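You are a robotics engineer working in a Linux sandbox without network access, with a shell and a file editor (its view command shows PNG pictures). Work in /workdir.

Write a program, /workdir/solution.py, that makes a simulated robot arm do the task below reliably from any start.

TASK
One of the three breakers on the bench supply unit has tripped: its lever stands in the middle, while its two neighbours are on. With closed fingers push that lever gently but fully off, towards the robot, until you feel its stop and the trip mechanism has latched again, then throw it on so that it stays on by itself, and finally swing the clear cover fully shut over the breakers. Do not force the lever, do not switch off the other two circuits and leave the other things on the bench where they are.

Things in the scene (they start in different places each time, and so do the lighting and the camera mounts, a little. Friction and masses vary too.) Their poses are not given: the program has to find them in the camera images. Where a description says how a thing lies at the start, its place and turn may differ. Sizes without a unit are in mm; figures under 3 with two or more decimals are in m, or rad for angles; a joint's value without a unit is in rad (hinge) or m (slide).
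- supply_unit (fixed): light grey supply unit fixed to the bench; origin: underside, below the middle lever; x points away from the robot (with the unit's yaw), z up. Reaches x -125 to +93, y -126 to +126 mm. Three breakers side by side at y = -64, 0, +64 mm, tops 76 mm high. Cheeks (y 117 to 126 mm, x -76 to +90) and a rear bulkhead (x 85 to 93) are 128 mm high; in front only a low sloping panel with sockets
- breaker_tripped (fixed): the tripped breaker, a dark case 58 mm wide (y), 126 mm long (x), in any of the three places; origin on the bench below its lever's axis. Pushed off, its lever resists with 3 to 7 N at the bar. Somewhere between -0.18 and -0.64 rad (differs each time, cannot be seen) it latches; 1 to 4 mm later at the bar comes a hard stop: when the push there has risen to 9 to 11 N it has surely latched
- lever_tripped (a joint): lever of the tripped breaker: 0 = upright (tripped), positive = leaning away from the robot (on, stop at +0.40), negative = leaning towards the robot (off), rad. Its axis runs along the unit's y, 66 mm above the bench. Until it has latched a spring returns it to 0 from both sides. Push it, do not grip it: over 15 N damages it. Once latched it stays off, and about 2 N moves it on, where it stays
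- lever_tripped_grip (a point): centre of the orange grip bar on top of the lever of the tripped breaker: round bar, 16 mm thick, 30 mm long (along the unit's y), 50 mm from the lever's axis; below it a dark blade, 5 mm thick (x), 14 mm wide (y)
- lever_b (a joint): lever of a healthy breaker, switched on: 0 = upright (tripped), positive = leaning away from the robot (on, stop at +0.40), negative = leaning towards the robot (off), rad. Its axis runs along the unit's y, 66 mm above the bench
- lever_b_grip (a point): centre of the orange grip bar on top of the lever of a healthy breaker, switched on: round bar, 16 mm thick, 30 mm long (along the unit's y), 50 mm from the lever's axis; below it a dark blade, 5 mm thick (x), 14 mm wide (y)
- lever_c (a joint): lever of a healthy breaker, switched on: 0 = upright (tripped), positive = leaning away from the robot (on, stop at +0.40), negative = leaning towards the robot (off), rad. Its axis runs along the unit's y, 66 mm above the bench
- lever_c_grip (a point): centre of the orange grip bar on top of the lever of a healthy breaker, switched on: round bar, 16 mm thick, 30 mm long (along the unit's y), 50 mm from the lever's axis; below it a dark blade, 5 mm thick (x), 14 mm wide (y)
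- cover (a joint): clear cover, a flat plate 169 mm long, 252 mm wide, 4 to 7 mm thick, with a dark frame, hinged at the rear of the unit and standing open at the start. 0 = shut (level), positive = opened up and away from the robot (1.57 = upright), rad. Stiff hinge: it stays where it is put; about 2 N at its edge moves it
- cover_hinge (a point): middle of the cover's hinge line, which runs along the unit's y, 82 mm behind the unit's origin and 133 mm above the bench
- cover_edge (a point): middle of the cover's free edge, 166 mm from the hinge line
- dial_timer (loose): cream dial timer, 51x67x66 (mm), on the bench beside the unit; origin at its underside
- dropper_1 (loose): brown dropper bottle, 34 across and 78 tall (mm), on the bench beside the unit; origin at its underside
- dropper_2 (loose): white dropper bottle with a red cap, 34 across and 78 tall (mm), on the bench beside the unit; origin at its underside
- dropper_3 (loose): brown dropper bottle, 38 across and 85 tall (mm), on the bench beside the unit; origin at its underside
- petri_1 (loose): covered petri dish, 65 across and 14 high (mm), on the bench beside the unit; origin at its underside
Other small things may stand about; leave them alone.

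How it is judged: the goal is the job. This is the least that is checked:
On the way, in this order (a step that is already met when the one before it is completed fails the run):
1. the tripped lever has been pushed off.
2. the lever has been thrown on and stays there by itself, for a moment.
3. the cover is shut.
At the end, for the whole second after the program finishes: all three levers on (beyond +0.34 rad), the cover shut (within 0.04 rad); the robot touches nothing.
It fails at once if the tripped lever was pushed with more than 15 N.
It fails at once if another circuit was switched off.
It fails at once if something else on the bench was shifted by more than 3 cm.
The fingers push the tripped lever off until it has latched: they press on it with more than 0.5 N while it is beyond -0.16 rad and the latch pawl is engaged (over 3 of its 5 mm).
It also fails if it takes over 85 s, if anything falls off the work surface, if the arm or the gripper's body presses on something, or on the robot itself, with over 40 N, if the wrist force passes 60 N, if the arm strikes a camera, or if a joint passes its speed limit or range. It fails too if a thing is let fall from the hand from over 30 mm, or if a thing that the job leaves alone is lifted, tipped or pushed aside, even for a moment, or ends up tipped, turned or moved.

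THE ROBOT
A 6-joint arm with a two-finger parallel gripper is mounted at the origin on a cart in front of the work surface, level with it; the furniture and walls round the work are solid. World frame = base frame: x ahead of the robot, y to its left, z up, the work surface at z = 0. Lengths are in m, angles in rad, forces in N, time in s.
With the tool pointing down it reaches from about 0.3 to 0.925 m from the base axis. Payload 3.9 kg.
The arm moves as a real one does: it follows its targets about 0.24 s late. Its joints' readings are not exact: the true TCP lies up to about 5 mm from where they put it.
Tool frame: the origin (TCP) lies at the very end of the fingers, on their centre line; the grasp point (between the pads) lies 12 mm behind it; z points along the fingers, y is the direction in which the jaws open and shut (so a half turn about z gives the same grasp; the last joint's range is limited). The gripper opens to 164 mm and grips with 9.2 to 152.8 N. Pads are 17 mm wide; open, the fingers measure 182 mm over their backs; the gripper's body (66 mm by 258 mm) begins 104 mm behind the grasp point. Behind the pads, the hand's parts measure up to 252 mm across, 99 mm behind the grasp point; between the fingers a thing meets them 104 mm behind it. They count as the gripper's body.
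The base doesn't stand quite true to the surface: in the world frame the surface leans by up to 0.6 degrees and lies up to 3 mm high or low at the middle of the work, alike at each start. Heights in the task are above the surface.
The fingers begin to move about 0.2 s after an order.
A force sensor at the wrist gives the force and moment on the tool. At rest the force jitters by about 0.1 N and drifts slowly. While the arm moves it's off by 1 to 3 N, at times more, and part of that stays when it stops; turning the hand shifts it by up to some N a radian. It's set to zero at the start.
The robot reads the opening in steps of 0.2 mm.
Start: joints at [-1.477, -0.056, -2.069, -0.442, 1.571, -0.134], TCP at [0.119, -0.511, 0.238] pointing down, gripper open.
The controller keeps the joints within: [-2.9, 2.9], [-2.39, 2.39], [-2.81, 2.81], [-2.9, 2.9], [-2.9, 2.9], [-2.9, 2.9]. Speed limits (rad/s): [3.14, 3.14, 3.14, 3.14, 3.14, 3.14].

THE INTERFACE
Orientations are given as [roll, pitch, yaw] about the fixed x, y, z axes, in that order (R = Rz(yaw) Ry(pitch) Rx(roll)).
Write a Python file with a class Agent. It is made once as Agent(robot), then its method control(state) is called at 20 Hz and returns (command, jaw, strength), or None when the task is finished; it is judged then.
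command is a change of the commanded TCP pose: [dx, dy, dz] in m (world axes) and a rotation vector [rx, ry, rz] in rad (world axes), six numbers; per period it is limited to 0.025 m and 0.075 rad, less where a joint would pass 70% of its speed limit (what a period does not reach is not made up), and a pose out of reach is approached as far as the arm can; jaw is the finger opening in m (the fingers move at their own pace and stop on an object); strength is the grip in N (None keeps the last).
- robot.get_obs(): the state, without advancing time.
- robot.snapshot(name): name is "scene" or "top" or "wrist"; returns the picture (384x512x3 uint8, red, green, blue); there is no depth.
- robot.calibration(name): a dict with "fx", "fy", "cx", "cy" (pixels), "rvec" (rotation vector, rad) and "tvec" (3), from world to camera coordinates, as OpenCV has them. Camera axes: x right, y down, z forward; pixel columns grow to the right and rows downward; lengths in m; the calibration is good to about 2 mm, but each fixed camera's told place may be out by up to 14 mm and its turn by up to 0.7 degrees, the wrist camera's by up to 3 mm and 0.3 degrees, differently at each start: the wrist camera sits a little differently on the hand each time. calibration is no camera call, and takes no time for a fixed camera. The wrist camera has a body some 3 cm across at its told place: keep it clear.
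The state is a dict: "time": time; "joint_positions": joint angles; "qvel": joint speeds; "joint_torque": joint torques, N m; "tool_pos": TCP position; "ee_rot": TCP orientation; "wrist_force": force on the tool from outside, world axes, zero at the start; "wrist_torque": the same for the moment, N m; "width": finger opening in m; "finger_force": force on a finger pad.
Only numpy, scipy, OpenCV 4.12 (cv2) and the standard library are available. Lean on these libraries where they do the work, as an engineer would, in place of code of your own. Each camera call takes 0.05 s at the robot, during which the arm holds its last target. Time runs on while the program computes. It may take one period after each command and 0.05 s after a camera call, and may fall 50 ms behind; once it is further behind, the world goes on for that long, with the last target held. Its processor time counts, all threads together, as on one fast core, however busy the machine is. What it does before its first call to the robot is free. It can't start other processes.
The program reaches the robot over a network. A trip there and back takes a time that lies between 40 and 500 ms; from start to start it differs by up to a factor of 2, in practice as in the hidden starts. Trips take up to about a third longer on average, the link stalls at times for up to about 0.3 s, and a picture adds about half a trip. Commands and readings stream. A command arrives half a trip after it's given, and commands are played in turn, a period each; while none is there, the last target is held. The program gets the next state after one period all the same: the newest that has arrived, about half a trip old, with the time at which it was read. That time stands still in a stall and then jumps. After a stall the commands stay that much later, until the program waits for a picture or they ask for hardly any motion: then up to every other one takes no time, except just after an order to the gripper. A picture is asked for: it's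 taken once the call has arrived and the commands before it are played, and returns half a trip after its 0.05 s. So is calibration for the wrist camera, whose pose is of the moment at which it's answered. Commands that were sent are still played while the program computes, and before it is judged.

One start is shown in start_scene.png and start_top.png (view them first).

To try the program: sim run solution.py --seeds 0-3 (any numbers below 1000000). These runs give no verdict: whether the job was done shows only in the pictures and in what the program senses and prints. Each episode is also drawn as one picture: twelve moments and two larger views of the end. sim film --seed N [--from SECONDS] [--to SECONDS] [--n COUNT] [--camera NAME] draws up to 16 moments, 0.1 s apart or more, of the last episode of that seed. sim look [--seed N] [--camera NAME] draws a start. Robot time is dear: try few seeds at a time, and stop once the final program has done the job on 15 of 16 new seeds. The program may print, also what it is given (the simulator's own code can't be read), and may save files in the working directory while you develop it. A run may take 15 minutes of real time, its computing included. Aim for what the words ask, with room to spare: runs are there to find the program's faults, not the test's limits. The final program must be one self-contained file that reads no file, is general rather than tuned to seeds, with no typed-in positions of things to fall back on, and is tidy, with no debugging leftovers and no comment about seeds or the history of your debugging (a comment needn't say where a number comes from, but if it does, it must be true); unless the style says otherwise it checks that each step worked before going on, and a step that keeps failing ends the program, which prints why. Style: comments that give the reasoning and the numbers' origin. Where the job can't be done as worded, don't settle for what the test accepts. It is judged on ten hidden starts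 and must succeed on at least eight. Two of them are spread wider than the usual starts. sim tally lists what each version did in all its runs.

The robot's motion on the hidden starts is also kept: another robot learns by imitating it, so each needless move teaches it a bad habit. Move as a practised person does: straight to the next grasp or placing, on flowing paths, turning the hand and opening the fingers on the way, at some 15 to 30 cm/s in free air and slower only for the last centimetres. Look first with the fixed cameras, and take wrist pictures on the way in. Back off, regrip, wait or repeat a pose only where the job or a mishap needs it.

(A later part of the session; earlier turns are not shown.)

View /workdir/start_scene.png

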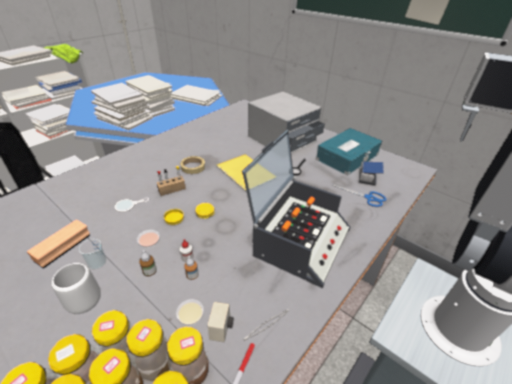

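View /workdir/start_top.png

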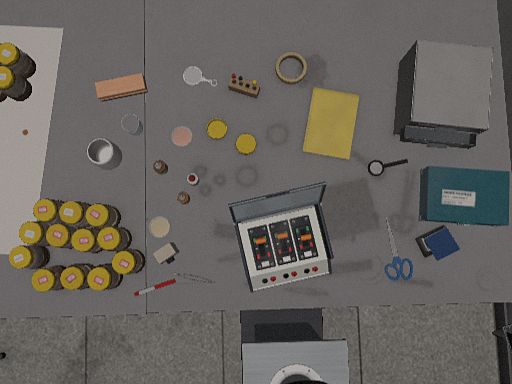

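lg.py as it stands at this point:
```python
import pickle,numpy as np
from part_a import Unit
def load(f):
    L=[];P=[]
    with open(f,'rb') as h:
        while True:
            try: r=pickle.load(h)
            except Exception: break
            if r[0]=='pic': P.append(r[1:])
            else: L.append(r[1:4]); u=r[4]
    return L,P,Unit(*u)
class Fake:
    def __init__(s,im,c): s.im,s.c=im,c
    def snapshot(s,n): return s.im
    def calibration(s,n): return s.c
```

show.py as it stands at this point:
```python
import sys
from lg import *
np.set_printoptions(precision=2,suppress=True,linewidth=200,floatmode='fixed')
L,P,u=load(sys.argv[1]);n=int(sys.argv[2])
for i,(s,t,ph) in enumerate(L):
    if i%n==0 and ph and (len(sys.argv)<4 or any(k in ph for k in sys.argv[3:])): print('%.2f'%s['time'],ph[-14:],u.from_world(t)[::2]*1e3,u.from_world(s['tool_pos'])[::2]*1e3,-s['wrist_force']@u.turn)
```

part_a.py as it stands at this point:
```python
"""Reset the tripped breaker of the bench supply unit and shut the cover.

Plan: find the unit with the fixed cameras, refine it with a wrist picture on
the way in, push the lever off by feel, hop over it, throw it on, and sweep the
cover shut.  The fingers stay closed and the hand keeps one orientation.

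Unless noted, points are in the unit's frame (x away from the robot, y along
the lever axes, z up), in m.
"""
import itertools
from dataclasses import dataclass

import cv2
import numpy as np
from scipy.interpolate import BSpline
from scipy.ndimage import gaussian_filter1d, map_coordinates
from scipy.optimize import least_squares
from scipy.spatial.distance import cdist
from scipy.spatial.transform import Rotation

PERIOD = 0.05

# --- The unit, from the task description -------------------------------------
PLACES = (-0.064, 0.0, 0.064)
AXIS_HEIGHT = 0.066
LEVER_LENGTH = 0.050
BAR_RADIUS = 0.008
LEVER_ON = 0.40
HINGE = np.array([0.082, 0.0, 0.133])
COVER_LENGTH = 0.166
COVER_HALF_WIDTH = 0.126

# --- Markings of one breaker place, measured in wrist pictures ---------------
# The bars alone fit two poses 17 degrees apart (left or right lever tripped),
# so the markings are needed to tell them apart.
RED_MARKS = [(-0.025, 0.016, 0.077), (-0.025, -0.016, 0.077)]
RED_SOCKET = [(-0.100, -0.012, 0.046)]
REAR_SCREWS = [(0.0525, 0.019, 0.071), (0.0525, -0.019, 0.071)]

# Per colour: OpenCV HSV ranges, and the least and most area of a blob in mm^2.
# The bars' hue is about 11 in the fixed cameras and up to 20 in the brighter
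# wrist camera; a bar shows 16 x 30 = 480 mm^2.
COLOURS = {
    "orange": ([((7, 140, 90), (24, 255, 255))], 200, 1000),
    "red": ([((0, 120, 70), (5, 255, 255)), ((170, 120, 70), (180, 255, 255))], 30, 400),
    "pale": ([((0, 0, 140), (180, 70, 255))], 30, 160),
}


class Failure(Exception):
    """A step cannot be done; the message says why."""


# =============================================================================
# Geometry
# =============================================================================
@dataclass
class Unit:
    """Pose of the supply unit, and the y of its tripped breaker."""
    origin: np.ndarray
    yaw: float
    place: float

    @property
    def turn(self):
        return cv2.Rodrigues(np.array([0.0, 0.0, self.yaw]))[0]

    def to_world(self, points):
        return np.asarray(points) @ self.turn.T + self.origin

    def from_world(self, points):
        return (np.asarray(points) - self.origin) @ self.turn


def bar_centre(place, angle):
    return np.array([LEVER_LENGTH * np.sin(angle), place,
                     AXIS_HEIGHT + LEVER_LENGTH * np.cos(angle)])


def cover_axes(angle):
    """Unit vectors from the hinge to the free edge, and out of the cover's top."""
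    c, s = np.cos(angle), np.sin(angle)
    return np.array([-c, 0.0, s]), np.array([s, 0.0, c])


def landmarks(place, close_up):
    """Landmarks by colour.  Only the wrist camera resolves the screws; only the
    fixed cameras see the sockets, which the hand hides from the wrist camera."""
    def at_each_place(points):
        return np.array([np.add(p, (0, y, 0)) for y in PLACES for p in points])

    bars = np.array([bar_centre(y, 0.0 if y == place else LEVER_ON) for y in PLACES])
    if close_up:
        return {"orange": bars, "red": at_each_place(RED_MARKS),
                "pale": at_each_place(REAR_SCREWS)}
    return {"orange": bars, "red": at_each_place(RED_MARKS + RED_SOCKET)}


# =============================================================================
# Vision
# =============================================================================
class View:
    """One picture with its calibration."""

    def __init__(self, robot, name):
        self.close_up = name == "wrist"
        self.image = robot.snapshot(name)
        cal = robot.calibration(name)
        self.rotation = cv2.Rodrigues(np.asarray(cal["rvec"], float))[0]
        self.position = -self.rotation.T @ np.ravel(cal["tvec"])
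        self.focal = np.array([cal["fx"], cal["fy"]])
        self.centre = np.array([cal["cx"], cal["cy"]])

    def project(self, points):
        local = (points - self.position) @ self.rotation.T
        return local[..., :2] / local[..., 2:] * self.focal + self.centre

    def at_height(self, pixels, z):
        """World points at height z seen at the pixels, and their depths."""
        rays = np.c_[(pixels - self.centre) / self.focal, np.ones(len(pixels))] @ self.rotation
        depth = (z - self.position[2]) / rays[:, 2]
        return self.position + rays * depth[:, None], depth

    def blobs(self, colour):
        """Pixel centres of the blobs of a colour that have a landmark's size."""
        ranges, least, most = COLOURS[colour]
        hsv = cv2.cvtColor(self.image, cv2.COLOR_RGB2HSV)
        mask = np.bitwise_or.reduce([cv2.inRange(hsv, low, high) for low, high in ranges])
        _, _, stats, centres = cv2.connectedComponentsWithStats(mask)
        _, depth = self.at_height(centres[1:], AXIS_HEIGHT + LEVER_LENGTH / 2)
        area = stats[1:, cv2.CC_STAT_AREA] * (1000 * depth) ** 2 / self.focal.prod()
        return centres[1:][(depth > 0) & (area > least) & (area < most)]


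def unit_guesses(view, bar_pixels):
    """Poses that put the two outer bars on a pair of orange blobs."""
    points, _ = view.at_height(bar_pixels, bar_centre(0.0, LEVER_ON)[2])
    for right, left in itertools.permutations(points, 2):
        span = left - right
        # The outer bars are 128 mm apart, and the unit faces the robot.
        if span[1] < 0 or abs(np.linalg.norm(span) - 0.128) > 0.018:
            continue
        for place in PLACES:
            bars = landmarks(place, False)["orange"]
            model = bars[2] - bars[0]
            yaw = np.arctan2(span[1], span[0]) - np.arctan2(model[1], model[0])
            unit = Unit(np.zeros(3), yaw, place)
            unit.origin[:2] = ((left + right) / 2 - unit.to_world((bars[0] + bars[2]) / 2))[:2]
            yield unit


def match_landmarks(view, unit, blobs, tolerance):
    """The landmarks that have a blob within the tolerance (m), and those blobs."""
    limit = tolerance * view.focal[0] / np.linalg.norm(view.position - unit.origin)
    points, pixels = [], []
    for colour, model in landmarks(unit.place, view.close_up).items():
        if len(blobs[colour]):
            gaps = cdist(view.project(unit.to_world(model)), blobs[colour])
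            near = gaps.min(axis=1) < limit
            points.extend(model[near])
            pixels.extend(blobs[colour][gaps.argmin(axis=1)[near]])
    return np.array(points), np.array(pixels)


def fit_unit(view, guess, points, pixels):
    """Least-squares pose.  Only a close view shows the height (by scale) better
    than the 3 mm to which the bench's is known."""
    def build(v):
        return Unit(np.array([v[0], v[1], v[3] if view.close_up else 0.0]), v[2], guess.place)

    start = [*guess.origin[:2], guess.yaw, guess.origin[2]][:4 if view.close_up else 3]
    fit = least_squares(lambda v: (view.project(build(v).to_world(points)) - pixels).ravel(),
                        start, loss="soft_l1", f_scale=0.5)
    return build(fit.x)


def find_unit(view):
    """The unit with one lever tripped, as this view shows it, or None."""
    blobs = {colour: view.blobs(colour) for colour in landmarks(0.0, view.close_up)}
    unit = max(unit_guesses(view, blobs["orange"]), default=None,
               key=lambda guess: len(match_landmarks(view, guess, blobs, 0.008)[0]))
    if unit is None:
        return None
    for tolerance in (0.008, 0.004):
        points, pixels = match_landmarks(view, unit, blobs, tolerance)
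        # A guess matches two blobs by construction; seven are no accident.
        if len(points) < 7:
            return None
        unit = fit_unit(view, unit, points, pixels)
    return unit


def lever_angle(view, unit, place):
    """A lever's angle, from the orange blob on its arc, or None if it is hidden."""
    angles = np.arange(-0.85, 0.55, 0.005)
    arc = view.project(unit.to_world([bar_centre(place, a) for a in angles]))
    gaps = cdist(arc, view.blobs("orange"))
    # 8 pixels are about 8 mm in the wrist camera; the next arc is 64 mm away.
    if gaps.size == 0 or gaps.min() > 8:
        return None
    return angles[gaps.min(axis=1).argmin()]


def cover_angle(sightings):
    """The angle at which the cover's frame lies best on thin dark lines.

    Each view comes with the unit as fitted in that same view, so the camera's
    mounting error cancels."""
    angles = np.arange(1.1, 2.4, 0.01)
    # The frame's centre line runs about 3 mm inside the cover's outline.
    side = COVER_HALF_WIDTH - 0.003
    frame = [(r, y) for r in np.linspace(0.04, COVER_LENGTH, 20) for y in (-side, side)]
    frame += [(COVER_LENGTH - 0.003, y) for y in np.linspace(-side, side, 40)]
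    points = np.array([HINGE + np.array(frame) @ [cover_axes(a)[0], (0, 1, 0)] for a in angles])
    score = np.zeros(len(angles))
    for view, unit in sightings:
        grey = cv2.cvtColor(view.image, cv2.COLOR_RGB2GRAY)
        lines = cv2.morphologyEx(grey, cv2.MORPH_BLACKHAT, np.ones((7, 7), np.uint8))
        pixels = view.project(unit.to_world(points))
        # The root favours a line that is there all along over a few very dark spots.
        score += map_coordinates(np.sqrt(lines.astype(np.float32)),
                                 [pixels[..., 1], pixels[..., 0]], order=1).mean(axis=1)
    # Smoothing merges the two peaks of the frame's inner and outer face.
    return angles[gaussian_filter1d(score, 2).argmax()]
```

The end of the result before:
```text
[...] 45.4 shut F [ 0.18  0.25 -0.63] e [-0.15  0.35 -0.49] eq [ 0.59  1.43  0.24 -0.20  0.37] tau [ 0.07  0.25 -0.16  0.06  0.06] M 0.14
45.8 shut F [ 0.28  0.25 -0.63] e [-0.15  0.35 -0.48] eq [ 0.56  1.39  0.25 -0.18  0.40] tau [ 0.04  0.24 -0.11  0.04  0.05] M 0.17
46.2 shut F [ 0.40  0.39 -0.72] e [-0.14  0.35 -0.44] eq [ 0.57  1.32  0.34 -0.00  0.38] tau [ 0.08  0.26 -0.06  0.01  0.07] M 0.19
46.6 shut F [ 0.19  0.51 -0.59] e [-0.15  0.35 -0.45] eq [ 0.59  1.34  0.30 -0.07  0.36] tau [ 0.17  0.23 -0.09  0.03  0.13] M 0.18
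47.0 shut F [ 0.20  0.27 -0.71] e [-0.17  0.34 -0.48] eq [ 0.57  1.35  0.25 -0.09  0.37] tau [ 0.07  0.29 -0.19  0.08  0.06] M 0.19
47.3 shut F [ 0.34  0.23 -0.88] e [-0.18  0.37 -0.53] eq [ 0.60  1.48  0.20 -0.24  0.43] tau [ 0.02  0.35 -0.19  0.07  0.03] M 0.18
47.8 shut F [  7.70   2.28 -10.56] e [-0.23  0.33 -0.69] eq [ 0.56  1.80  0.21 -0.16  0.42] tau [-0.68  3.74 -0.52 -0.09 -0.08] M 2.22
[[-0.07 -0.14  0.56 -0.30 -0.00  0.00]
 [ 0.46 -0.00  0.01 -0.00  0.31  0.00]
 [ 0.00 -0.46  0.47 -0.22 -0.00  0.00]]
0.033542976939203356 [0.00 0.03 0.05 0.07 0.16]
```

```bash
cd /workdir; sim film --seed 0 --from 23.5 --to 31 --n 16 --camera wrist
```

```text
picture: /workdir/pics/part_1_0.png
```

View /workdir/pics/part_1_0.png

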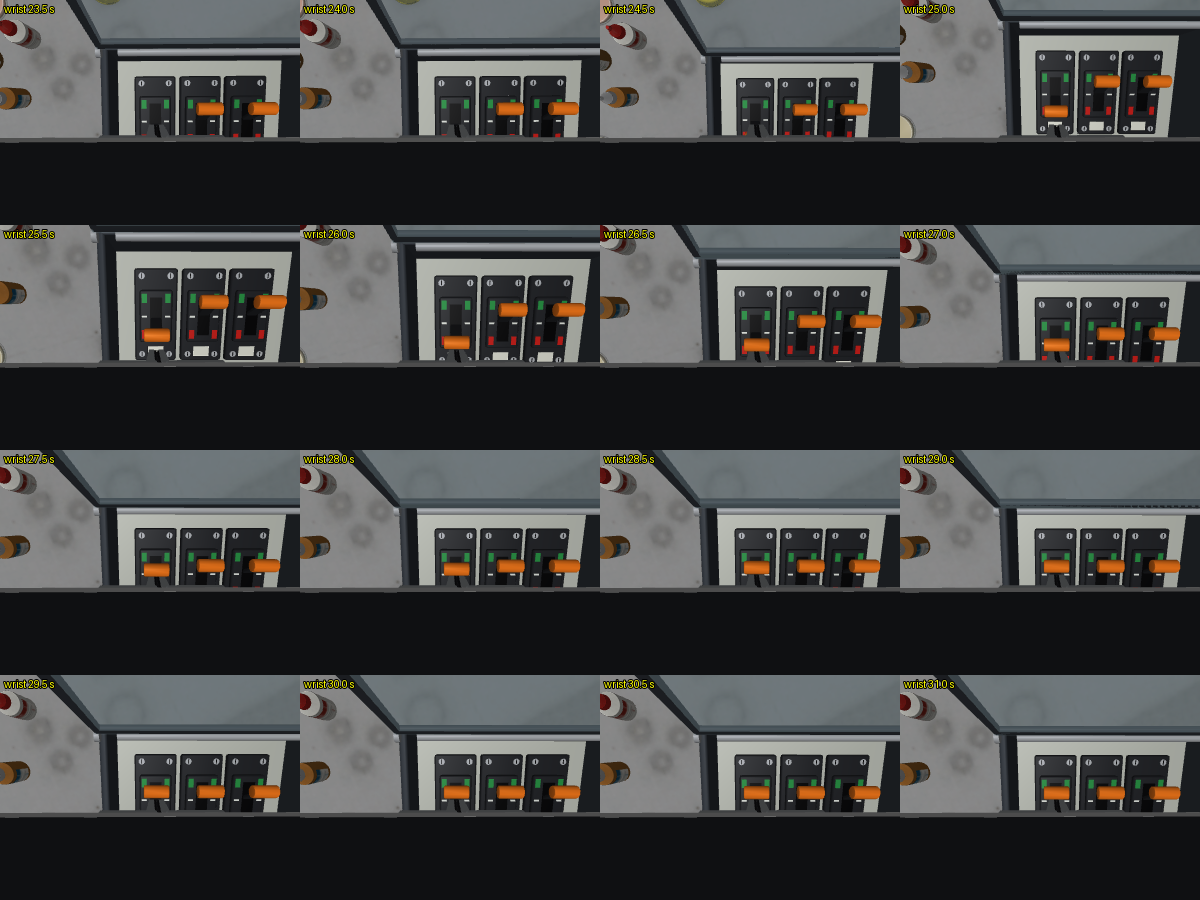

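```bash
cd /workdir; python3 - <<'E'
s=open('part_a.py').read()
s=s.replace("import itertools\n","import itertools\nfrom collections import deque\n")
s=s.replace('''

class Failure(Exception):
    """A step cannot be done; the message says why."""
''','''
# --- The hand -----------------------------------------------------------------
GRIP = 40.0                 # N; well above any push, so the fingers stay shut
FINGER_HALF = 0.0083        # half the fingers' width along x, measured by touch
STAND_OFF = BAR_RADIUS + FINGER_HALF
# The wrist camera's mount (3 mm, 0.3 degrees) leaves up to 5 mm of error across
# the view and 3 mm along it.  The gap beside the bar and the fingertips' reach
# below its centre cover that; the reach behind the bar also allows for the 6 mm
# that the bar rolls towards the tips on its way off.
BAR_GAP = 0.007
REACH_BEHIND = 0.012
REACH_IN_FRONT = 0.007

# --- Motion -------------------------------------------------------------------
FREE_SPEED = 0.28           # m/s
NEAR_SPEED = 0.15           # between the cheeks, and with the cover
THROW_SPEED = 0.05
TOUCH_SPEED = 0.006         # onto the lever, and as far as it surely yields
ACCELERATION = 0.6          # m/s^2, along and across the path
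ATTEMPTS = 3

# --- Touch --------------------------------------------------------------------
# A command shows in the force about 0.5 s later (the arm's lag plus a network
# trip, as measured).
DELAY_PERIODS = 10
# Force per commanded travel against each hard stop, as measured, in N/m.
OFF_STIFFNESS = 12e3
ON_STIFFNESS = 25e3
COVER_STIFFNESS = 35e3
TOUCH_FORCE = 1.5           # half the lever's least resistance; the noise is 0.2 N
STOP_FORCE = 4.0            # twice what moves the latched lever or the cover
LATCH_FORCE = 9.5           # the lever has surely latched at 9 to 11 N
LEVER_CEILING = 11.0        # 4 N short of damaging it
COVER_CEILING = 20.0        # a third of the wrist's limit
BLOCKED_FORCE = 10.0        # well over a 2 N push plus the sensor's error in motion
# The latch comes at -0.18 to -0.64 rad, the stop 0.02 to 0.08 rad later.
SURELY_FREE = -0.17
BEYOND_ANY_STOP = -0.80
# The throw ends 2 mm short of the stiff on stop.  From about 0.3 rad the
# lever's own spring was seen to take it the rest of the way.
THROW_ANGLE = 0.36
SURELY_ON = 0.36            # 0.34 counts as on; the camera reads to about 0.01


class Failure(Exception):
    """A step cannot be done; the message says why."""
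''')
s=s.replace('''def cover_axes(angle):''','''def tip_in_front(place, angle):
    """Where the TCP is when the fingers touch the bar from the robot's side."""
    return bar_centre(place, angle) - [STAND_OFF, 0.0, REACH_IN_FRONT]


def off_direction(angle):
    """The way the rear of the bar moves as the lever goes off.  Fingers that go
    this way roll on it; sliding (friction is about 1) would add 40 % of force."""
    way = np.array([-LEVER_LENGTH * np.cos(angle), 0.0,
                    LEVER_LENGTH * np.sin(angle) + BAR_RADIUS])
    return way / np.linalg.norm(way)


def cover_axes(angle):''')
s=s.replace('''def landmarks(place''','''def tip_on_cover(angle):
    """Where the TCP is when the fingers touch the back of the cover.

    Leaning back, the cover's edge rests on the fingers' side, 26 mm above their
    tips; past upright the tips' corner presses on the plate as far in from the
    edge.  The plate's top is 5 mm off the hinge line, as measured by touch."""
    overlap, top = 0.026, 0.005
    along, out = cover_axes(angle)
    inwards = [0.0, 0.0, 1.0] if angle > np.pi / 2 else along
    return (HINGE + COVER_LENGTH * along - overlap * np.array(inwards) + top * out
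            + [FINGER_HALF, 0.0, 0.0])


def curve(*corners):
    """A smooth path from the first point to the last that rounds the others."""
    degree = min(3, len(corners) - 1)
    knots = np.r_[[0] * degree, np.linspace(0, 1, len(corners) - degree + 1), [1] * degree]
    return BSpline(knots, np.array(corners, float), degree)(np.linspace(0, 1, 80))


def timed(legs):
    """One point per period along the legs (points, top speed), from rest to rest."""
    points = np.vstack([leg for leg, _ in legs])
    speed = np.concatenate([np.full(len(leg), top) for leg, top in legs])
    distinct = np.r_[True, np.linalg.norm(np.diff(points, axis=0), axis=1) > 1e-7]
    points, speed = points[distinct], speed[distinct]
    along = np.r_[0.0, np.linalg.norm(np.diff(points, axis=0), axis=1).cumsum()]
    bend = np.linalg.norm(np.gradient(np.gradient(points, along, axis=0), along, axis=0), axis=1)
    speed = np.minimum(speed, np.sqrt(ACCELERATION / (bend + 1e-9)))
    speed[[0, -1]] = 0.0
    # Nowhere faster than lets it brake for, or recover from, each slow place.
    speed = np.sqrt((speed ** 2 + 2 * ACCELERATION * abs(along - along[:, None])).min(axis=1))
    times = np.r_[0.0, (2 * np.diff(along) / (speed[1:] + speed[:-1])).cumsum()]
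    ticks = np.linspace(0.0, times[-1], int(times[-1] / PERIOD) + 2)[1:]
    return np.transpose([np.interp(ticks, times, axis) for axis in points.T])


def landmarks(place''')
open('part_a.py','w').write(s)
E
cat > part_b.py <<'E'


# =============================================================================
# Control
# =============================================================================
class Creep:
    """Paces a push towards a hard stop whose place is not known.

    What was commanded in the last half second has not been felt yet.  A step is
    given only if the force would stay under the ceiling even with all of that
    travel going into the stop."""

    def __init__(self, stiffness, ceiling):
        self.stiffness, self.ceiling = stiffness, ceiling
        self.unfelt = deque(maxlen=DELAY_PERIODS)

    def step(self, force, fresh):
        if not fresh:
            return 0.0          # the link has stalled: do not push blind
        room = (self.ceiling - np.linalg.norm(force)) / self.stiffness
        # The first bound spreads the room evenly, so the motion is steady.
        step = max(0.0, min(room / (DELAY_PERIODS + 1), room - sum(self.unfelt)))
        self.unfelt.append(step)
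        return step


class Agent:
    """The steps are generators that yield one command per period."""

    def __init__(self, robot):
        self.robot = robot
        self.state = None
        self.fresh = True                   # whether this state is a new reading
        self.forces = deque(maxlen=6)       # the latest wrist forces
        self.tare = np.zeros(3)
        self.target = None                  # the commanded TCP, in the world
        self.unit = None
        self.steps = self.job()

    def control(self, state):
        self.fresh = self.state is None or state["time"] > self.state["time"]
        self.state = state
        if self.fresh:
            self.forces.append(np.array(state["wrist_force"]))
        try:
            return next(self.steps), 0.0, GRIP
        except Failure as failure:
            print(f"Stopped: {failure}.")
        except StopIteration:
            print("Done: the breaker is on and the cover is shut.")
        return None

    # --- The job ---------------------------------------------------------------
    def job(self):
        self.target = np.array(self.state["tool_pos"])
        sightings = self.survey()
        opening = cover_angle(sightings)
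        yield from self.approach()
        yield from self.reset_breaker()
        yield from self.shut_cover(opening, sightings)

    def survey(self):
        """Finds the unit with the fixed cameras; returns (view, unit) pairs."""
        for _ in range(ATTEMPTS):
            views = [View(self.robot, name) for name in ("top", "scene")]
            sightings = [(view, unit) for view in views if (unit := find_unit(view))]
            if sightings:
                # The cameras' mounts err independently, so their mean is better.
                first = sightings[0][1]
                origin = np.mean([unit.origin for _, unit in sightings], axis=0)
                self.unit = Unit(origin, first.yaw, first.place)
                return sightings
        raise Failure("the fixed cameras show no unit with a tripped breaker")

    def approach(self):
        """Goes above the tripped lever and finds the unit again from there."""
        # The hand hides what is on the robot's side of the tips, so they halt
        # short of the bar by more than the fixed cameras can be out (30 mm).
        lookout = np.array([-0.035, self.unit.place, 0.18])
        # Come in high and from the front, clear of the cheeks and the open cover.
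        bow = lookout + 0.15 * (self.aim - lookout) + [-0.02, 0.0, 0.05]
        attitude = Rotation.from_euler("xyz", [np.pi, 0.0, self.unit.yaw])
        turn = attitude * Rotation.from_euler("xyz", self.state["ee_rot"]).inv()
        yield from self.follow((curve(self.aim, bow, lookout), FREE_SPEED), turn=turn.as_rotvec())
        yield from self.settle(0.003)
        for _ in range(ATTEMPTS):
            if unit := find_unit(View(self.robot, "wrist")):
                self.unit = unit
                self.zero_force()
                return
        raise Failure("the wrist camera does not find the breakers")

    def reset_breaker(self):
        angle = 0.0
        for _ in range(ATTEMPTS):
            if abs(angle) < 0.08:           # sprung to the middle: not latched
                yield from self.touch_lever()
                stop = yield from self.push_off()
                yield from self.throw_on(stop, self.hop(stop))
            else:                           # latched but short: take it to its stop
                yield from self.throw_on(angle, [self.aim])
                way = np.array([np.cos(LEVER_ON), 0.0, -np.sin(LEVER_ON)])
                yield from self.feel_stop(way, 0.006, Creep(ON_STIFFNESS, LEVER_CEILING))
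            angle = yield from self.check_levers()
            if angle > SURELY_ON:
                return
        raise Failure(f"the lever does not stay on; it stands at {angle:.2f} rad")

    def touch_lever(self):
        """Goes down behind the bar and feels for it, which corrects the unit's x."""
        way = off_direction(0.0)
        touch = bar_centre(self.unit.place, 0.0) + [STAND_OFF, 0.0, -REACH_BEHIND]
        start = touch - BAR_GAP * way
        yield from self.follow((curve(self.aim, start + [0, 0, 0.06], start + [0, 0, 0.03], start),
                                NEAR_SPEED))
        yield from self.settle(0.002)
        self.zero_force()
        felt_at = []
        while len(felt_at) < 3:             # three readings running are not noise
            if self.aim[0] < touch[0] - 0.012:
                yield from self.give_up("the lever was not felt where it was seen", -way)
            yield self.command(self.aim + way * TOUCH_SPEED * PERIOD * self.fresh)
            if self.fresh:
                felt_at = felt_at + [self.tip[0]] if self.push() @ way > TOUCH_FORCE else []
        # The force takes about 0.4 mm of travel to reach the threshold.
        self.unit.origin = self.unit.to_world([felt_at[0] + 0.0004 - STAND_OFF, 0.0, 0.0])

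    def push_off(self):
        """Pushes the lever until its stop is felt; returns the angle there."""
        creep = Creep(OFF_STIFFNESS, LEVER_CEILING)
        deadline = self.state["time"] + 55.0        # the slowest push takes under 45 s
        while True:
            angle = np.arcsin((self.aim[0] - STAND_OFF) / LEVER_LENGTH)
            way, force = off_direction(angle), self.push(2)
            if angle < SURELY_FREE and force @ way > LATCH_FORCE:
                print(f"Off stop felt at {angle:.2f} rad.")
                return angle
            if angle < BEYOND_ANY_STOP or self.state["time"] > deadline:
                yield from self.give_up("the lever's off stop was not felt", -way)
            if angle > SURELY_FREE and np.linalg.norm(force) < LATCH_FORCE:
                step = TOUCH_SPEED * PERIOD * self.fresh
            else:
                step = creep.step(force, self.fresh)
            # Give way to force across the push.  0.04 mm/s per N is a third of
            # what would oscillate with 25 N/mm and half a second's delay.
            across = force - (force @ way) * way
            yield self.command(self.aim + step * way - 4e-5 * PERIOD * self.fresh * across)

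    def hop(self, angle):
        """Corners of a path that lets go of the bar and rises over it."""
        back = self.aim - 0.008 * off_direction(angle)
        return [self.aim, back, (back[0], back[1], OVER_BARS)]

    def throw_on(self, angle, lead_in):
        """Goes by the lead-in down in front of the bar, and pushes it on."""
        arc = [tip_in_front(self.unit.place, a) for a in np.linspace(angle, THROW_ANGLE, 40)]
        x, y, z = arc[0] - [BAR_GAP + 0.002, 0.0, 0.0]      # the curve cuts the corner
        descent = curve(*lead_in, (x, y, OVER_BARS), (x, y, z + 0.015), (x, y, z), arc[0])
        yield from self.follow((descent, NEAR_SPEED), (arc, THROW_SPEED))
        yield from self.settle(0.0012)

    def check_levers(self):
        """Lets go, rising towards the cover, and reads the thrown lever's angle."""
        lookout = (-0.02, self.unit.place, 0.17)
        yield from self.follow((curve(self.aim, self.aim - [0.012, 0, 0], lookout), NEAR_SPEED),
                               guarded=False)
        yield from self.settle(0.003)
        for _ in range(ATTEMPTS):
            view = View(self.robot, "wrist")
            angles = {place: lever_angle(view, self.unit, place) for place in PLACES}
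            if None not in angles.values():
                break
        else:
            raise Failure("the wrist camera does not show all three levers")
        angle = angles.pop(self.unit.place)
        if min(angles.values()) < LEVER_ON / 2:
            raise Failure("another circuit is not on")
        # The neighbours stand at their stops, which takes out the camera's error.
        angle += LEVER_ON - np.mean(list(angles.values()))
        print(f"Lever stands at {angle:.2f} rad.")
        return angle

    def shut_cover(self, opening, sightings):
        """Reaches over the cover's edge and sweeps it down onto its stop."""
        down = np.array([0.0, 0.0, -1.0])
        for _ in range(ATTEMPTS):
            # The sweep starts 0.08 rad behind the cover, twice the cameras'
            # disagreement, and ends above the stop, whose height is uncertain.
            arc = [tip_on_cover(a) for a in np.linspace(opening + 0.08, SWEEP_END, 60)]
            behind = arc[0] + [0.015, 0.0, 0.0]
            # Rounded, this passes some 25 mm over the tab on the cover's edge.
            top = HINGE[2] + COVER_LENGTH + 0.05
            over = curve(self.aim, (self.aim[0], self.aim[1], top - 0.07), (0.03, 0.0, top),
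                         (behind[0], 0.0, top), behind + [0, 0, 0.03], behind, arc[0])
            self.zero_force()
            yield from self.follow((over, FREE_SPEED), (arc[:5], NEAR_SPEED / 2),
                                   (arc[5:], NEAR_SPEED))
            yield from self.settle(0.0012)
            shut = yield from self.feel_stop(down, 0.012, Creep(COVER_STIFFNESS, COVER_CEILING))
            yield from self.follow((curve(self.aim, self.aim - 0.05 * down), NEAR_SPEED),
                                   guarded=False)
            yield from self.settle(0.01)
            if shut:
                return
            # Nothing lay under the fingers, so they missed the cover: look again.
            opening = cover_angle([(View(self.robot, view.name), unit) for view, unit in sightings])
        raise Failure("the cover was not felt to shut")

    # --- Moving and feeling ----------------------------------------------------
    @property
    def aim(self):
        """The commanded TCP."""
        return self.unit.from_world(self.target)

    @property
    def tip(self):
        """The measured TCP."""
        return self.unit.from_world(self.state["tool_pos"])

    def zero_force(self):
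        self.tare = np.mean(self.forces, axis=0)

    def push(self, readings=1):
        """The force that the fingers exert, as a mean of the latest readings."""
        return (self.tare - np.mean(list(self.forces)[-readings:], axis=0)) @ self.unit.turn

    def command(self, point, turn=(0.0, 0.0, 0.0)):
        step = self.unit.to_world(point) - self.target
        self.target = self.target + step
        return np.r_[step, turn]

    def follow(self, *legs, turn=(0.0, 0.0, 0.0), guarded=True):
        """Runs through the legs.  A move that starts in contact is not guarded."""
        points = timed(legs)
        # The turn eases in and out, and is over before the hand nears the unit.
        progress = np.minimum(np.linspace(0.0, 1.25, len(points) + 1), 1.0)
        for point, share in zip(points, np.diff(np.sin(progress * np.pi / 2) ** 2)):
            force = self.push(2)
            if guarded and np.linalg.norm(force) > BLOCKED_FORCE:
                yield from self.give_up("the hand met something in its way",
                                        -force / np.linalg.norm(force))
            yield self.command(point, share * np.asarray(turn))

    def settle(self, tolerance):
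        """Lets the lagging arm arrive, which takes well under two seconds."""
        for _ in range(int(2.0 / PERIOD)):
            if np.linalg.norm(self.tip - self.aim) < tolerance:
                return
            yield self.command(self.aim)
        if np.linalg.norm(self.tip - self.aim) > tolerance + 0.003:
            raise Failure("the arm does not reach its target")

    def feel_stop(self, way, distance, creep):
        """Creeps at most the distance; returns whether a hard stop was felt."""
        start = self.aim
        while np.linalg.norm(self.push(2)) < creep.ceiling - 1 and self.push(2) @ way < STOP_FORCE:
            if (self.aim - start) @ way > distance:
                return False
            yield self.command(self.aim + way * creep.step(self.push(2), self.fresh))
        return True

    def give_up(self, reason, away):
        """Takes the load off whatever is touched, then ends the program."""
        yield from self.follow((curve(self.aim, self.tip + 0.01 * away), NEAR_SPEED), guarded=False)
        raise Failure(reason)
E
python3 - <<'E'
s=open('part_a.py').read()
s=s.replace("REACH_IN_FRONT = 0.007\n","REACH_IN_FRONT = 0.007\nOVER_BARS = 0.142           # an upright bar's top is at 0.124\n")
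s=s.replace("reads to about 0.01\n","reads to about 0.01\nSWEEP_END = 0.04            # rad; 5.6 mm above the cover's stop at the fingers\n")
s=s.replace('        self.close_up = name','        self.name = name\n        self.close_up = name')
open('part_a.py','w').write(s)
E
cat part_a.py part_b.py > solution.py; sed -i 's/from part_a/from solution/' lg.py
cat > summ.py <<'E'
import sys,itertools
from lg import *
from solution import *
for f in sys.argv[1:]:
    L,P,u=load(f);print(f,u.origin.round(3),round(u.yaw,2),u.place,'q3min',round(min(s['joint_positions'][2] for s,_,_ in L),2))
    i0=[i for i,l in enumerate(L) if l[2].endswith('touch_lever')][0];z=np.mean([l[0]['wrist_force'] for l in L[i0-5:i0+1]],0)
    out=[]
    for ph,g in itertools.groupby(L,key=lambda l:l[2].replace('reset_breaker/','').replace('/settle','/follow')):
        g=list(g);F=np.array([np.linalg.norm(s['wrist_force']-z) for s,_,_ in g])
        out.append('%s %.1fs %.1fN'%(ph.replace('/follow','>'),g[-1][0]['time']-g[0][0]['time'],F.max()))
        if ph=='shut_cover/feel_stop': out[-1]+=' z=%.1f'%(u.from_world(g[-1][0]['tool_pos'])[2]*1e3)
    print('   ',' | '.join(out))
E
cat solution.py dev_tail.py > dev.py; sim run dev.py --seeds 0-2 | tee o.txt; python3 summ.py $(grep -o 'd/r_.*pkl' o.txt); for f in $(grep -o 'd/r_.*pkl' o.txt); do python3 show.py $f 10 touch push_off; done
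```

```text
seed 0: stopped at 30.62 s: the force at the wrist passed 60 N (30.62 s)
  peaks (forces smoothed over 0.04 s; joint_speed as a share of its limit): {'wrist_N': 62.98, 'joint_speed': 0.25}
  printed:
    log d/r_1539073.pkl
    Off stop felt at -0.56 rad.
    Stopped: the hand met something in its way.
seed 1: ran (33.84 s)
  peaks (forces smoothed over 0.04 s; joint_speed as a share of its limit): {'wrist_N': 24.58, 'joint_speed': 0.21}
  printed:
    log d/r_1549184.pkl
    Off stop felt at -0.68 rad.
    Stopped: the hand met something in its way.
seed 2: ran (54.28 s)
  peaks (forces smoothed over 0.04 s; joint_speed as a share of its limit): {'wrist_N': 14.2, 'joint_speed': 0.24}
  printed:
    log d/r_1602976.pkl
    Off stop felt at -0.70 rad.
    Lever stands at 0.40 rad.
    Done: the breaker is on and the cover is shut.
seed 0 drawn, picture: /workdir/pics/film_12_0.png
seed 1 drawn, picture: /workdir/pics/film_12_1.png
seed 2 drawn, picture: /workdir/pics/film_12_2.png
3 run
d/r_1539073.pkl [0.506 0.059 0.   ] -0.31 0.064 q3min -2.4
    approach> 4.3s 1.8N | touch_lever> 2.1s 2.2N | touch_lever 1.4s 4.7N | push_off 21.3s 9.7N | throw_on> 0.4s 9.8N | throw_on>/give_up> 0.3s 22.6N |  0.0s 1.8N
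d/r_1549184.pkl [0.585 0.006 0.001] 0.34 0.0 q3min -2.3
    approach> 3.8s 2.9N | touch_lever> 1.8s 1.8N | touch_lever 1.3s 3.5N | push_off 24.2s 9.5N | throw_on> 0.4s 10.0N | throw_on>/give_up> 0.5s 27.4N |  0.0s 1.1N
d/r_1602976.pkl [ 0.474 -0.024 -0.   ] -0.46 0.064 q3min -2.47
    approach> 3.9s 2.4N | touch_lever> 2.0s 1.2N | touch_lever 1.2s 3.3N | push_off 29.2s 9.6N | throw_on> 2.9s 10.2N | check_levers> 1.1s 1.4N | shut_cover> 5.3s 3.3N | shut_cover/feel_stop 5.9s 6.4N z=138.6 | shut_cover> 0.8s 14.5N |  0.0s 1.0N
5.17 h_lever/follow [-13.23 170.90] [-35.58 180.14] [1.08 0.76 0.07]
5.67 h_lever/follow [ 20.61 113.83] [-14.62 171.40] [ 0.65  0.41 -0.84]
6.19 h_lever/settle [ 20.71 102.89] [ 20.31 119.34] [0.51 0.99 0.86]
6.71 er/touch_lever [ 19.53 103.08] [ 21.05 103.94] [1.06 0.36 0.11]
7.19 er/touch_lever [ 16.56 103.56] [ 19.76 102.89] [ 0.87  0.27 -0.09]
7.69 er/touch_lever [ 13.60 104.03] [ 17.06 103.95] [ 0.44 -0.01  0.15]
8.20 eaker/push_off [ 10.62 104.33] [ 14.18 104.47] [-3.83 -0.55  4.04]
8.70 eaker/push_off [  7.62 104.32] [ 11.06 104.75] [-3.84 -0.32  4.38]
9.19 eaker/push_off [  7.29 104.24] [  8.32 104.84] [-3.75  0.44  3.62]
9.71 eaker/push_off [  6.88 104.17] [  7.62 104.81] [-4.18  0.54  2.69]
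10.21 eaker/push_off [  6.46 104.12] [  7.25 104.81] [-4.40  0.93  1.85]
10.69 eaker/push_off [  6.03 104.08] [  6.87 104.76] [-4.21  0.92  1.11]
11.21 eaker/push_off [  5.57 104.06] [  6.37 104.70] [-3.70  1.46 -1.03]
11.71 eaker/push_off [  5.15 104.08] [  5.83 104.61] [-2.96  1.76 -3.14]
12.20 eaker/push_off [  4.74 104.12] [  5.26 104.51] [-2.74  1.41 -3.12]
12.71 eaker/push_off [  4.30 104.14] [  4.77 104.47] [-2.44  0.92 -2.01]
13.18 eaker/push_off [  3.74 104.12] [  4.33 104.47] [-1.98  0.61 -0.93]
13.71 eaker/push_off [  3.13 104.06] [  3.75 104.46] [-1.71  0.73  0.34]
14.20 eaker/push_off [  2.48 103.97] [  3.17 104.42] [-1.30  0.48  1.22]
14.71 eaker/push_off [  1.84 103.87] [  2.55 104.37] [-1.18  0.45  1.79]
15.21 eaker/push_off [  1.22 103.74] [  2.00 104.32] [-1.11  0.42  1.98]
15.71 eaker/push_off [  0.63 103.62] [  1.41 104.23] [-1.62  0.10  1.60]
16.19 eaker/push_off [  0.02 103.48] [  0.87 104.14] [-1.81 -0.02  1.18]
16.71 eaker/push_off [ -0.62 103.35] [  0.26 104.01] [-1.38  0.10 -0.11]
17.20 eaker/push_off [ -1.24 103.24] [ -0.38 103.87] [-1.35  0.59 -0.96]
17.71 eaker/push_off [ -1.88 103.13] [ -1.04 103.74] [-0.83  0.88 -0.96]
18.18 eaker/push_off [ -2.50 103.01] [ -1.66 103.60] [-1.25  0.34 -0.96]
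18.71 eaker/push_off [ -3.06 102.89] [ -2.31 103.48] [-1.26  0.33 -1.06]
19.21 eaker/push_off [ -3.68 102.75] [ -2.91 103.33] [-1.26  0.50 -0.66]
19.68 eaker/push_off [ -4.29 102.59] [ -3.45 103.21] [-1.66  0.38 -0.37]
20.18 eaker/push_off [ -4.88 102.43] [ -4.07 103.05] [-1.78  0.16 -0.18]
20.68 eaker/push_off [ -5.42 102.26] [ -4.66 102.89] [-2.21  0.35 -0.02]
21.15 eaker/push_off [ -6.00 102.07] [ -5.16 102.75] [-1.93  0.34 -0.33]
21.67 eaker/push_off [ -6.59 101.88] [ -5.77 102.56] [-1.73  0.39 -0.56]
22.15 eaker/push_off [ -7.17 101.69] [ -6.33 102.37] [-1.22  0.44 -0.77]
22.71 eaker/push_off [ -7.64 101.53] [ -6.91 102.17] [-1.61  0.34 -0.99]
23.19 eaker/push_off [ -8.24 101.32] [ -7.48 101.97] [-1.37  0.75 -1.15]
23.68 eaker/push_off [ -8.83 101.10] [ -8.04 101.77] [-1.12  1.01 -1.12]
24.06 eaker/push_off [ -9.17 100.96] [ -8.31 101.73] [-3.57  0.89  0.32]
24.71 eaker/push_off [ -9.28 100.86] [ -8.47 101.72] [-6.53  0.68  1.59]
25.20 eaker/push_off [ -9.48 100.69] [ -8.46 101.72] [-6.82  0.59  1.07]
25.70 eaker/push_off [ -9.66 100.54] [ -8.49 101.71] [-7.07  0.81  0.35]
26.21 eaker/push_off [ -9.77 100.45] [ -8.51 101.70] [-7.48  0.88  0.08]
26.71 eaker/push_off [ -9.91 100.33] [ -8.53 101.68] [-7.77  0.84 -0.06]
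27.21 eaker/push_off [-10.00 100.25] [ -8.53 101.68] [-7.65  0.97 -0.51]
27.71 eaker/push_off [-10.11 100.15] [ -8.56 101.66] [-7.91  0.94 -1.14]
28.19 eaker/push_off [-10.21 100.06] [ -8.56 101.66] [-8.02  1.05 -1.37]
28.69 eaker/push_off [-10.26 100.00] [ -8.56 101.67] [-8.20  1.09 -1.63]
29.19 eaker/push_off [-10.34  99.93] [ -8.59 101.65] [-8.26  1.16 -1.76]
4.25 h_lever/follow [-28.61 178.39] [-31.65 179.82] [-0.29 -0.98  0.17]
4.78 h_lever/follow [ 18.48 136.07] [-20.83 175.94] [ 0.10 -1.09 -0.87]
5.28 h_lever/settle [ 21.29 102.89] [ 18.87 128.78] [-0.72 -0.60  0.52]
5.78 er/touch_lever [ 20.70 102.99] [ 21.40 104.49] [-0.24 -1.21 -0.14]
6.26 er/touch_lever [ 17.74 103.46] [ 20.20 102.81] [-0.24 -1.29  0.18]
6.78 er/touch_lever [ 14.78 103.94] [ 17.32 103.96] [-0.53 -0.96 -0.01]
7.28 eaker/push_off [ 11.80 104.30] [ 14.52 104.50] [-5.18  0.27  3.82]
7.78 eaker/push_off [  8.80 104.36] [ 11.43 104.79] [-5.13  0.47  3.84]
8.26 eaker/push_off [  7.36 104.30] [  8.60 104.88] [-5.25 -0.37  3.13]
8.78 eaker/push_off [  6.93 104.24] [  7.37 104.87] [-5.51 -1.13  2.40]
9.27 eaker/push_off [  6.52 104.18] [  6.97 104.85] [-5.76 -1.15  1.97]
9.78 eaker/push_off [  6.08 104.13] [  6.55 104.82] [-5.45 -1.17  1.17]
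10.28 eaker/push_off [  5.60 104.11] [  6.07 104.75] [-4.76 -1.98 -0.91]
10.75 eaker/push_off [  5.16 104.12] [  5.56 104.68] [-4.60 -2.39 -2.81]
11.28 eaker/push_off [  4.73 104.16] [  4.98 104.59] [-3.99 -2.12 -3.13]
11.76 eaker/push_off [  4.24 104.18] [  4.49 104.56] [-3.78 -1.80 -2.59]
12.28 eaker/push_off [  3.68 104.17] [  3.95 104.55] [-3.26 -1.23 -1.35]
12.78 eaker/push_off [  3.05 104.12] [  3.36 104.51] [-2.72 -1.31 -0.47]
13.28 eaker/push_off [  2.38 104.04] [  2.74 104.48] [-2.50 -1.19  0.36]
13.78 eaker/push_off [  1.73 103.94] [  2.13 104.46] [-2.55 -1.21  1.40]
14.28 eaker/push_off [  1.14 103.82] [  1.54 104.38] [-3.00 -1.30  2.13]
14.77 eaker/push_off [  0.57 103.69] [  1.00 104.30] [-3.28 -1.08  2.08]
15.28 eaker/push_off [ -0.03 103.55] [  0.45 104.20] [-2.88 -0.82  1.69]
15.78 eaker/push_off [ -0.59 103.42] [ -0.13 104.08] [-2.82 -1.04  0.80]
16.27 eaker/push_off [ -1.26 103.29] [ -0.75 103.93] [-2.51 -1.08 -0.38]
16.77 eaker/push_off [ -1.92 103.16] [ -1.42 103.79] [-2.08 -1.01 -1.01]
17.28 eaker/push_off [ -2.55 103.04] [ -2.09 103.64] [-2.78 -0.97 -1.16]
17.78 eaker/push_off [ -3.18 102.90] [ -2.74 103.49] [-2.84 -1.07 -1.06]
18.27 eaker/push_off [ -3.82 102.75] [ -3.36 103.35] [-2.89 -0.68 -0.73]
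18.77 eaker/push_off [ -4.43 102.59] [ -3.98 103.20] [-3.03 -0.56 -0.22]
19.27 eaker/push_off [ -5.03 102.41] [ -4.59 103.05] [-3.22 -0.35 -0.20]
19.78 eaker/push_off [ -5.62 102.23] [ -5.21 102.85] [-3.08 -0.57 -0.55]
20.28 eaker/push_off [ -6.23 102.04] [ -5.79 102.70] [-2.74 -0.93 -0.58]
20.78 eaker/push_off [ -6.84 101.84] [ -6.40 102.50] [-2.68 -0.65 -0.88]
21.26 eaker/push_off [ -7.45 101.64] [ -7.00 102.29] [-2.82 -0.92 -0.85]
21.77 eaker/push_off [ -8.05 101.43] [ -7.61 102.08] [-2.57 -1.17 -1.11]
22.28 eaker/push_off [ -8.66 101.20] [ -8.22 101.87] [-2.63 -1.06 -0.88]
22.77 eaker/push_off [ -9.26 100.97] [ -8.84 101.63] [-2.78 -1.26 -0.78]
23.29 eaker/push_off [ -9.86 100.73] [ -9.46 101.40] [-2.78 -1.23 -0.89]
23.77 eaker/push_off [-10.46 100.47] [-10.00 101.19] [-2.94 -1.37 -0.62]
24.27 eaker/push_off [-11.01 100.21] [-10.58 100.93] [-3.12 -1.29 -0.73]
24.78 eaker/push_off [-11.56  99.95] [-11.17 100.66] [-3.22 -1.54 -0.43]
25.27 eaker/push_off [-12.10  99.68] [-11.67 100.44] [-3.64 -1.07 -0.91]
25.78 eaker/push_off [-12.59  99.43] [-12.19 100.17] [-4.01 -1.33 -1.26]
26.28 eaker/push_off [-13.07  99.17] [-12.73  99.89] [-3.65 -1.20 -1.22]
26.78 eaker/push_off [-13.57  98.90] [-13.23  99.62] [-3.74 -1.13 -1.15]
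27.28 eaker/push_off [-13.91  98.70] [-13.60  99.43] [-4.65 -0.79 -0.48]
27.78 eaker/push_off [-14.20  98.49] [-13.71  99.39] [-6.77 -1.24 -0.21]
28.27 eaker/push_off [-14.42  98.30] [-13.77  99.36] [-7.57 -0.90 -0.59]
28.79 eaker/push_off [-14.62  98.13] [-13.82  99.34] [-8.09 -1.12 -1.25]
29.28 eaker/push_off [-14.78  97.98] [-13.83  99.32] [-8.51 -1.33 -1.72]
29.79 eaker/push_off [-14.93  97.85] [-13.86  99.29] [-8.63 -1.40 -2.45]
30.28 eaker/push_off [-15.06  97.73] [-13.86  99.30] [-8.70 -1.28 -2.84]
30.77 eaker/push_off [-15.16  97.64] [-13.89  99.27] [-8.94 -1.64 -3.21]
31.27 eaker/push_off [-15.24  97.56] [-13.88  99.27] [-9.04 -1.18 -3.64]
4.38 h_lever/follow [-38.43 179.31] [-41.07 180.64] [-0.33 -0.05 -0.38]
4.73 h_lever/follow [ 14.52 142.83] [-37.95 179.64] [ 0.47 -0.55 -0.81]
5.39 h_lever/settle [ 20.42 102.89] [ 10.79 147.89] [-0.19 -0.45 -0.63]
5.88 h_lever/settle [ 20.42 102.89] [ 20.98 106.50] [-0.13  0.10  0.11]
6.39 er/touch_lever [ 18.05 103.27] [ 20.52 103.45] [-0.14 -0.13  0.05]
6.89 er/touch_lever [ 15.08 103.75] [ 18.00 103.70] [-0.42 -0.29 -0.28]
7.39 eaker/push_off [ 12.12 104.17] [ 15.15 104.35] [-4.29 -0.14  3.77]
7.89 eaker/push_off [  9.12 104.25] [ 11.99 104.68] [-4.82  0.66  3.65]
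8.38 eaker/push_off [  7.41 104.20] [  9.13 104.78] [-4.62  0.85  2.53]
8.87 eaker/push_off [  6.99 104.16] [  7.75 104.76] [-5.18  0.90  1.05]
9.38 eaker/push_off [  6.59 104.12] [  7.34 104.75] [-5.39  0.99  1.09]
9.89 eaker/push_off [  6.21 104.09] [  6.95 104.75] [-5.19  0.78  0.97]
10.38 eaker/push_off [  5.78 104.06] [  6.54 104.70] [-4.65  0.60 -0.21]
10.89 eaker/push_off [  5.34 104.05] [  6.01 104.62] [-4.61  0.91 -1.67]
11.37 eaker/push_off [  4.90 104.07] [  5.53 104.57] [-4.05  0.85 -2.63]
11.88 eaker/push_off [  4.42 104.09] [  5.02 104.53] [-3.69  0.58 -2.58]
12.39 eaker/push_off [  3.92 104.09] [  4.50 104.50] [-3.21  0.41 -2.11]
12.87 eaker/push_off [  3.37 104.07] [  4.00 104.49] [-2.64  0.03 -1.63]
13.39 eaker/push_off [  2.75 104.02] [  3.38 104.45] [-2.44  0.07 -0.71]
13.89 eaker/push_off [  2.10 103.95] [  2.78 104.41] [-2.22  0.28  0.25]
14.38 eaker/push_off [  1.43 103.85] [  2.20 104.37] [-2.06  0.08  0.64]
14.89 eaker/push_off [  0.82 103.73] [  1.57 104.30] [-2.11 -0.47  1.21]
15.36 eaker/push_off [  0.20 103.61] [  1.02 104.22] [-2.33 -0.45  0.85]
15.88 eaker/push_off [ -0.44 103.48] [  0.38 104.11] [-2.32 -0.47  0.37]
16.38 eaker/push_off [ -1.09 103.36] [ -0.27 103.97] [-2.00 -0.22 -0.39]
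16.79 eaker/push_off [ -1.66 103.25] [ -0.81 103.85] [-2.28 -0.16 -0.42]
17.39 eaker/push_off [ -2.31 103.11] [ -1.54 103.71] [-2.08 -0.06 -0.58]
17.89 eaker/push_off [ -2.92 102.97] [ -2.16 103.57] [-2.18 -0.19 -0.33]
18.37 eaker/push_off [ -3.53 102.82] [ -2.80 103.40] [-2.05 -0.20 -1.16]
18.89 eaker/push_off [ -4.15 102.67] [ -3.41 103.28] [-2.15 -0.28 -0.95]
19.38 eaker/push_off [ -4.64 102.54] [ -3.93 103.15] [-2.59 -0.19 -0.37]
19.89 eaker/push_off [ -5.23 102.37] [ -4.45 103.02] [-2.56  0.04 -0.36]
20.39 eaker/push_off [ -5.81 102.19] [ -5.07 102.83] [-2.40 -0.03 -0.58]
20.88 eaker/push_off [ -6.40 102.00] [ -5.67 102.63] [-2.26  0.11 -0.81]
21.38 eaker/push_off [ -6.99 101.81] [ -6.26 102.45] [-2.25 -0.11 -0.87]
21.89 eaker/push_off [ -7.57 101.62] [ -6.86 102.25] [-2.49 -0.07 -1.39]
22.39 eaker/push_off [ -8.16 101.41] [ -7.45 102.06] [-2.45  0.06 -1.21]
22.89 eaker/push_off [ -8.74 101.20] [ -8.01 101.86] [-2.44  0.47 -1.04]
23.39 eaker/push_off [ -9.33 100.96] [ -8.61 101.63] [-2.36 -0.07 -0.65]
23.89 eaker/push_off [ -9.89 100.72] [ -9.19 101.38] [-2.90  0.05 -0.09]
24.39 eaker/push_off [-10.32 100.51] [ -9.70 101.18] [-3.87 -0.02  0.73]
24.88 eaker/push_off [-10.77 100.27] [-10.15 100.95] [-3.87 -0.12  0.58]
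25.39 eaker/push_off [-11.21 100.03] [-10.59 100.74] [-3.50 -0.09  0.54]
25.88 eaker/push_off [-11.65  99.78] [-10.95 100.53] [-4.11  0.28  0.38]
26.37 eaker/push_off [-12.05  99.54] [-11.39 100.29] [-4.66  0.22  0.72]
26.88 eaker/push_off [-12.35  99.34] [-11.78 100.05] [-4.71  0.45  0.22]
27.39 eaker/push_off [-12.77  99.09] [-12.18  99.79] [-4.21  0.21  0.35]
27.88 eaker/push_off [-13.19  98.82] [-12.59  99.52] [-4.28  0.23 -0.02]
28.36 eaker/push_off [-13.62  98.55] [-13.01  99.26] [-4.14 -0.11  0.13]
28.88 eaker/push_off [-13.99  98.31] [-13.34  99.05] [-4.94  0.01 -0.22]
29.38 eaker/push_off [-14.26  98.09] [-13.46  98.99] [-6.27  0.55 -0.20]
29.89 eaker/push_off [-14.49  97.90] [-13.52  98.96] [-6.87  0.39 -0.60]
30.39 eaker/push_off [-14.66  97.73] [-13.56  98.96] [-7.61 -0.05 -0.82]
30.89 eaker/push_off [-14.79  97.61] [-13.58  98.95] [-7.81  0.27 -0.79]
31.36 eaker/push_off [-14.92  97.46] [-13.60  98.93] [-8.31  0.33 -0.84]
31.88 eaker/push_off [-15.04  97.31] [-13.62  98.93] [-8.59  0.02 -0.90]
32.37 eaker/push_off [-15.15  97.17] [-13.64  98.92] [-8.73  0.09 -0.78]
32.89 eaker/push_off [-15.23  97.04] [-13.65  98.92] [-8.83  0.30 -1.00]
33.39 eaker/push_off [-15.31  96.91] [-13.67  98.92] [-9.05  0.05 -1.14]
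33.89 eaker/push_off [-15.38  96.78] [-13.69  98.90] [-9.04  0.40 -1.19]
34.39 eaker/push_off [-15.43  96.66] [-13.69  98.92] [-9.15  0.24 -0.80]
34.89 eaker/push_off [-15.49  96.55] [-13.68  98.87] [-9.08  0.29 -1.56]
35.38 eaker/push_off [-15.56  96.44] [-13.68  98.83] [-9.14  0.89 -2.40]
35.88 eaker/push_off [-15.65  96.33] [-13.68  98.80] [-9.00  0.72 -2.94]
36.39 eaker/push_off [-15.72  96.24] [-13.66  98.78] [-8.73  0.54 -3.18]
```

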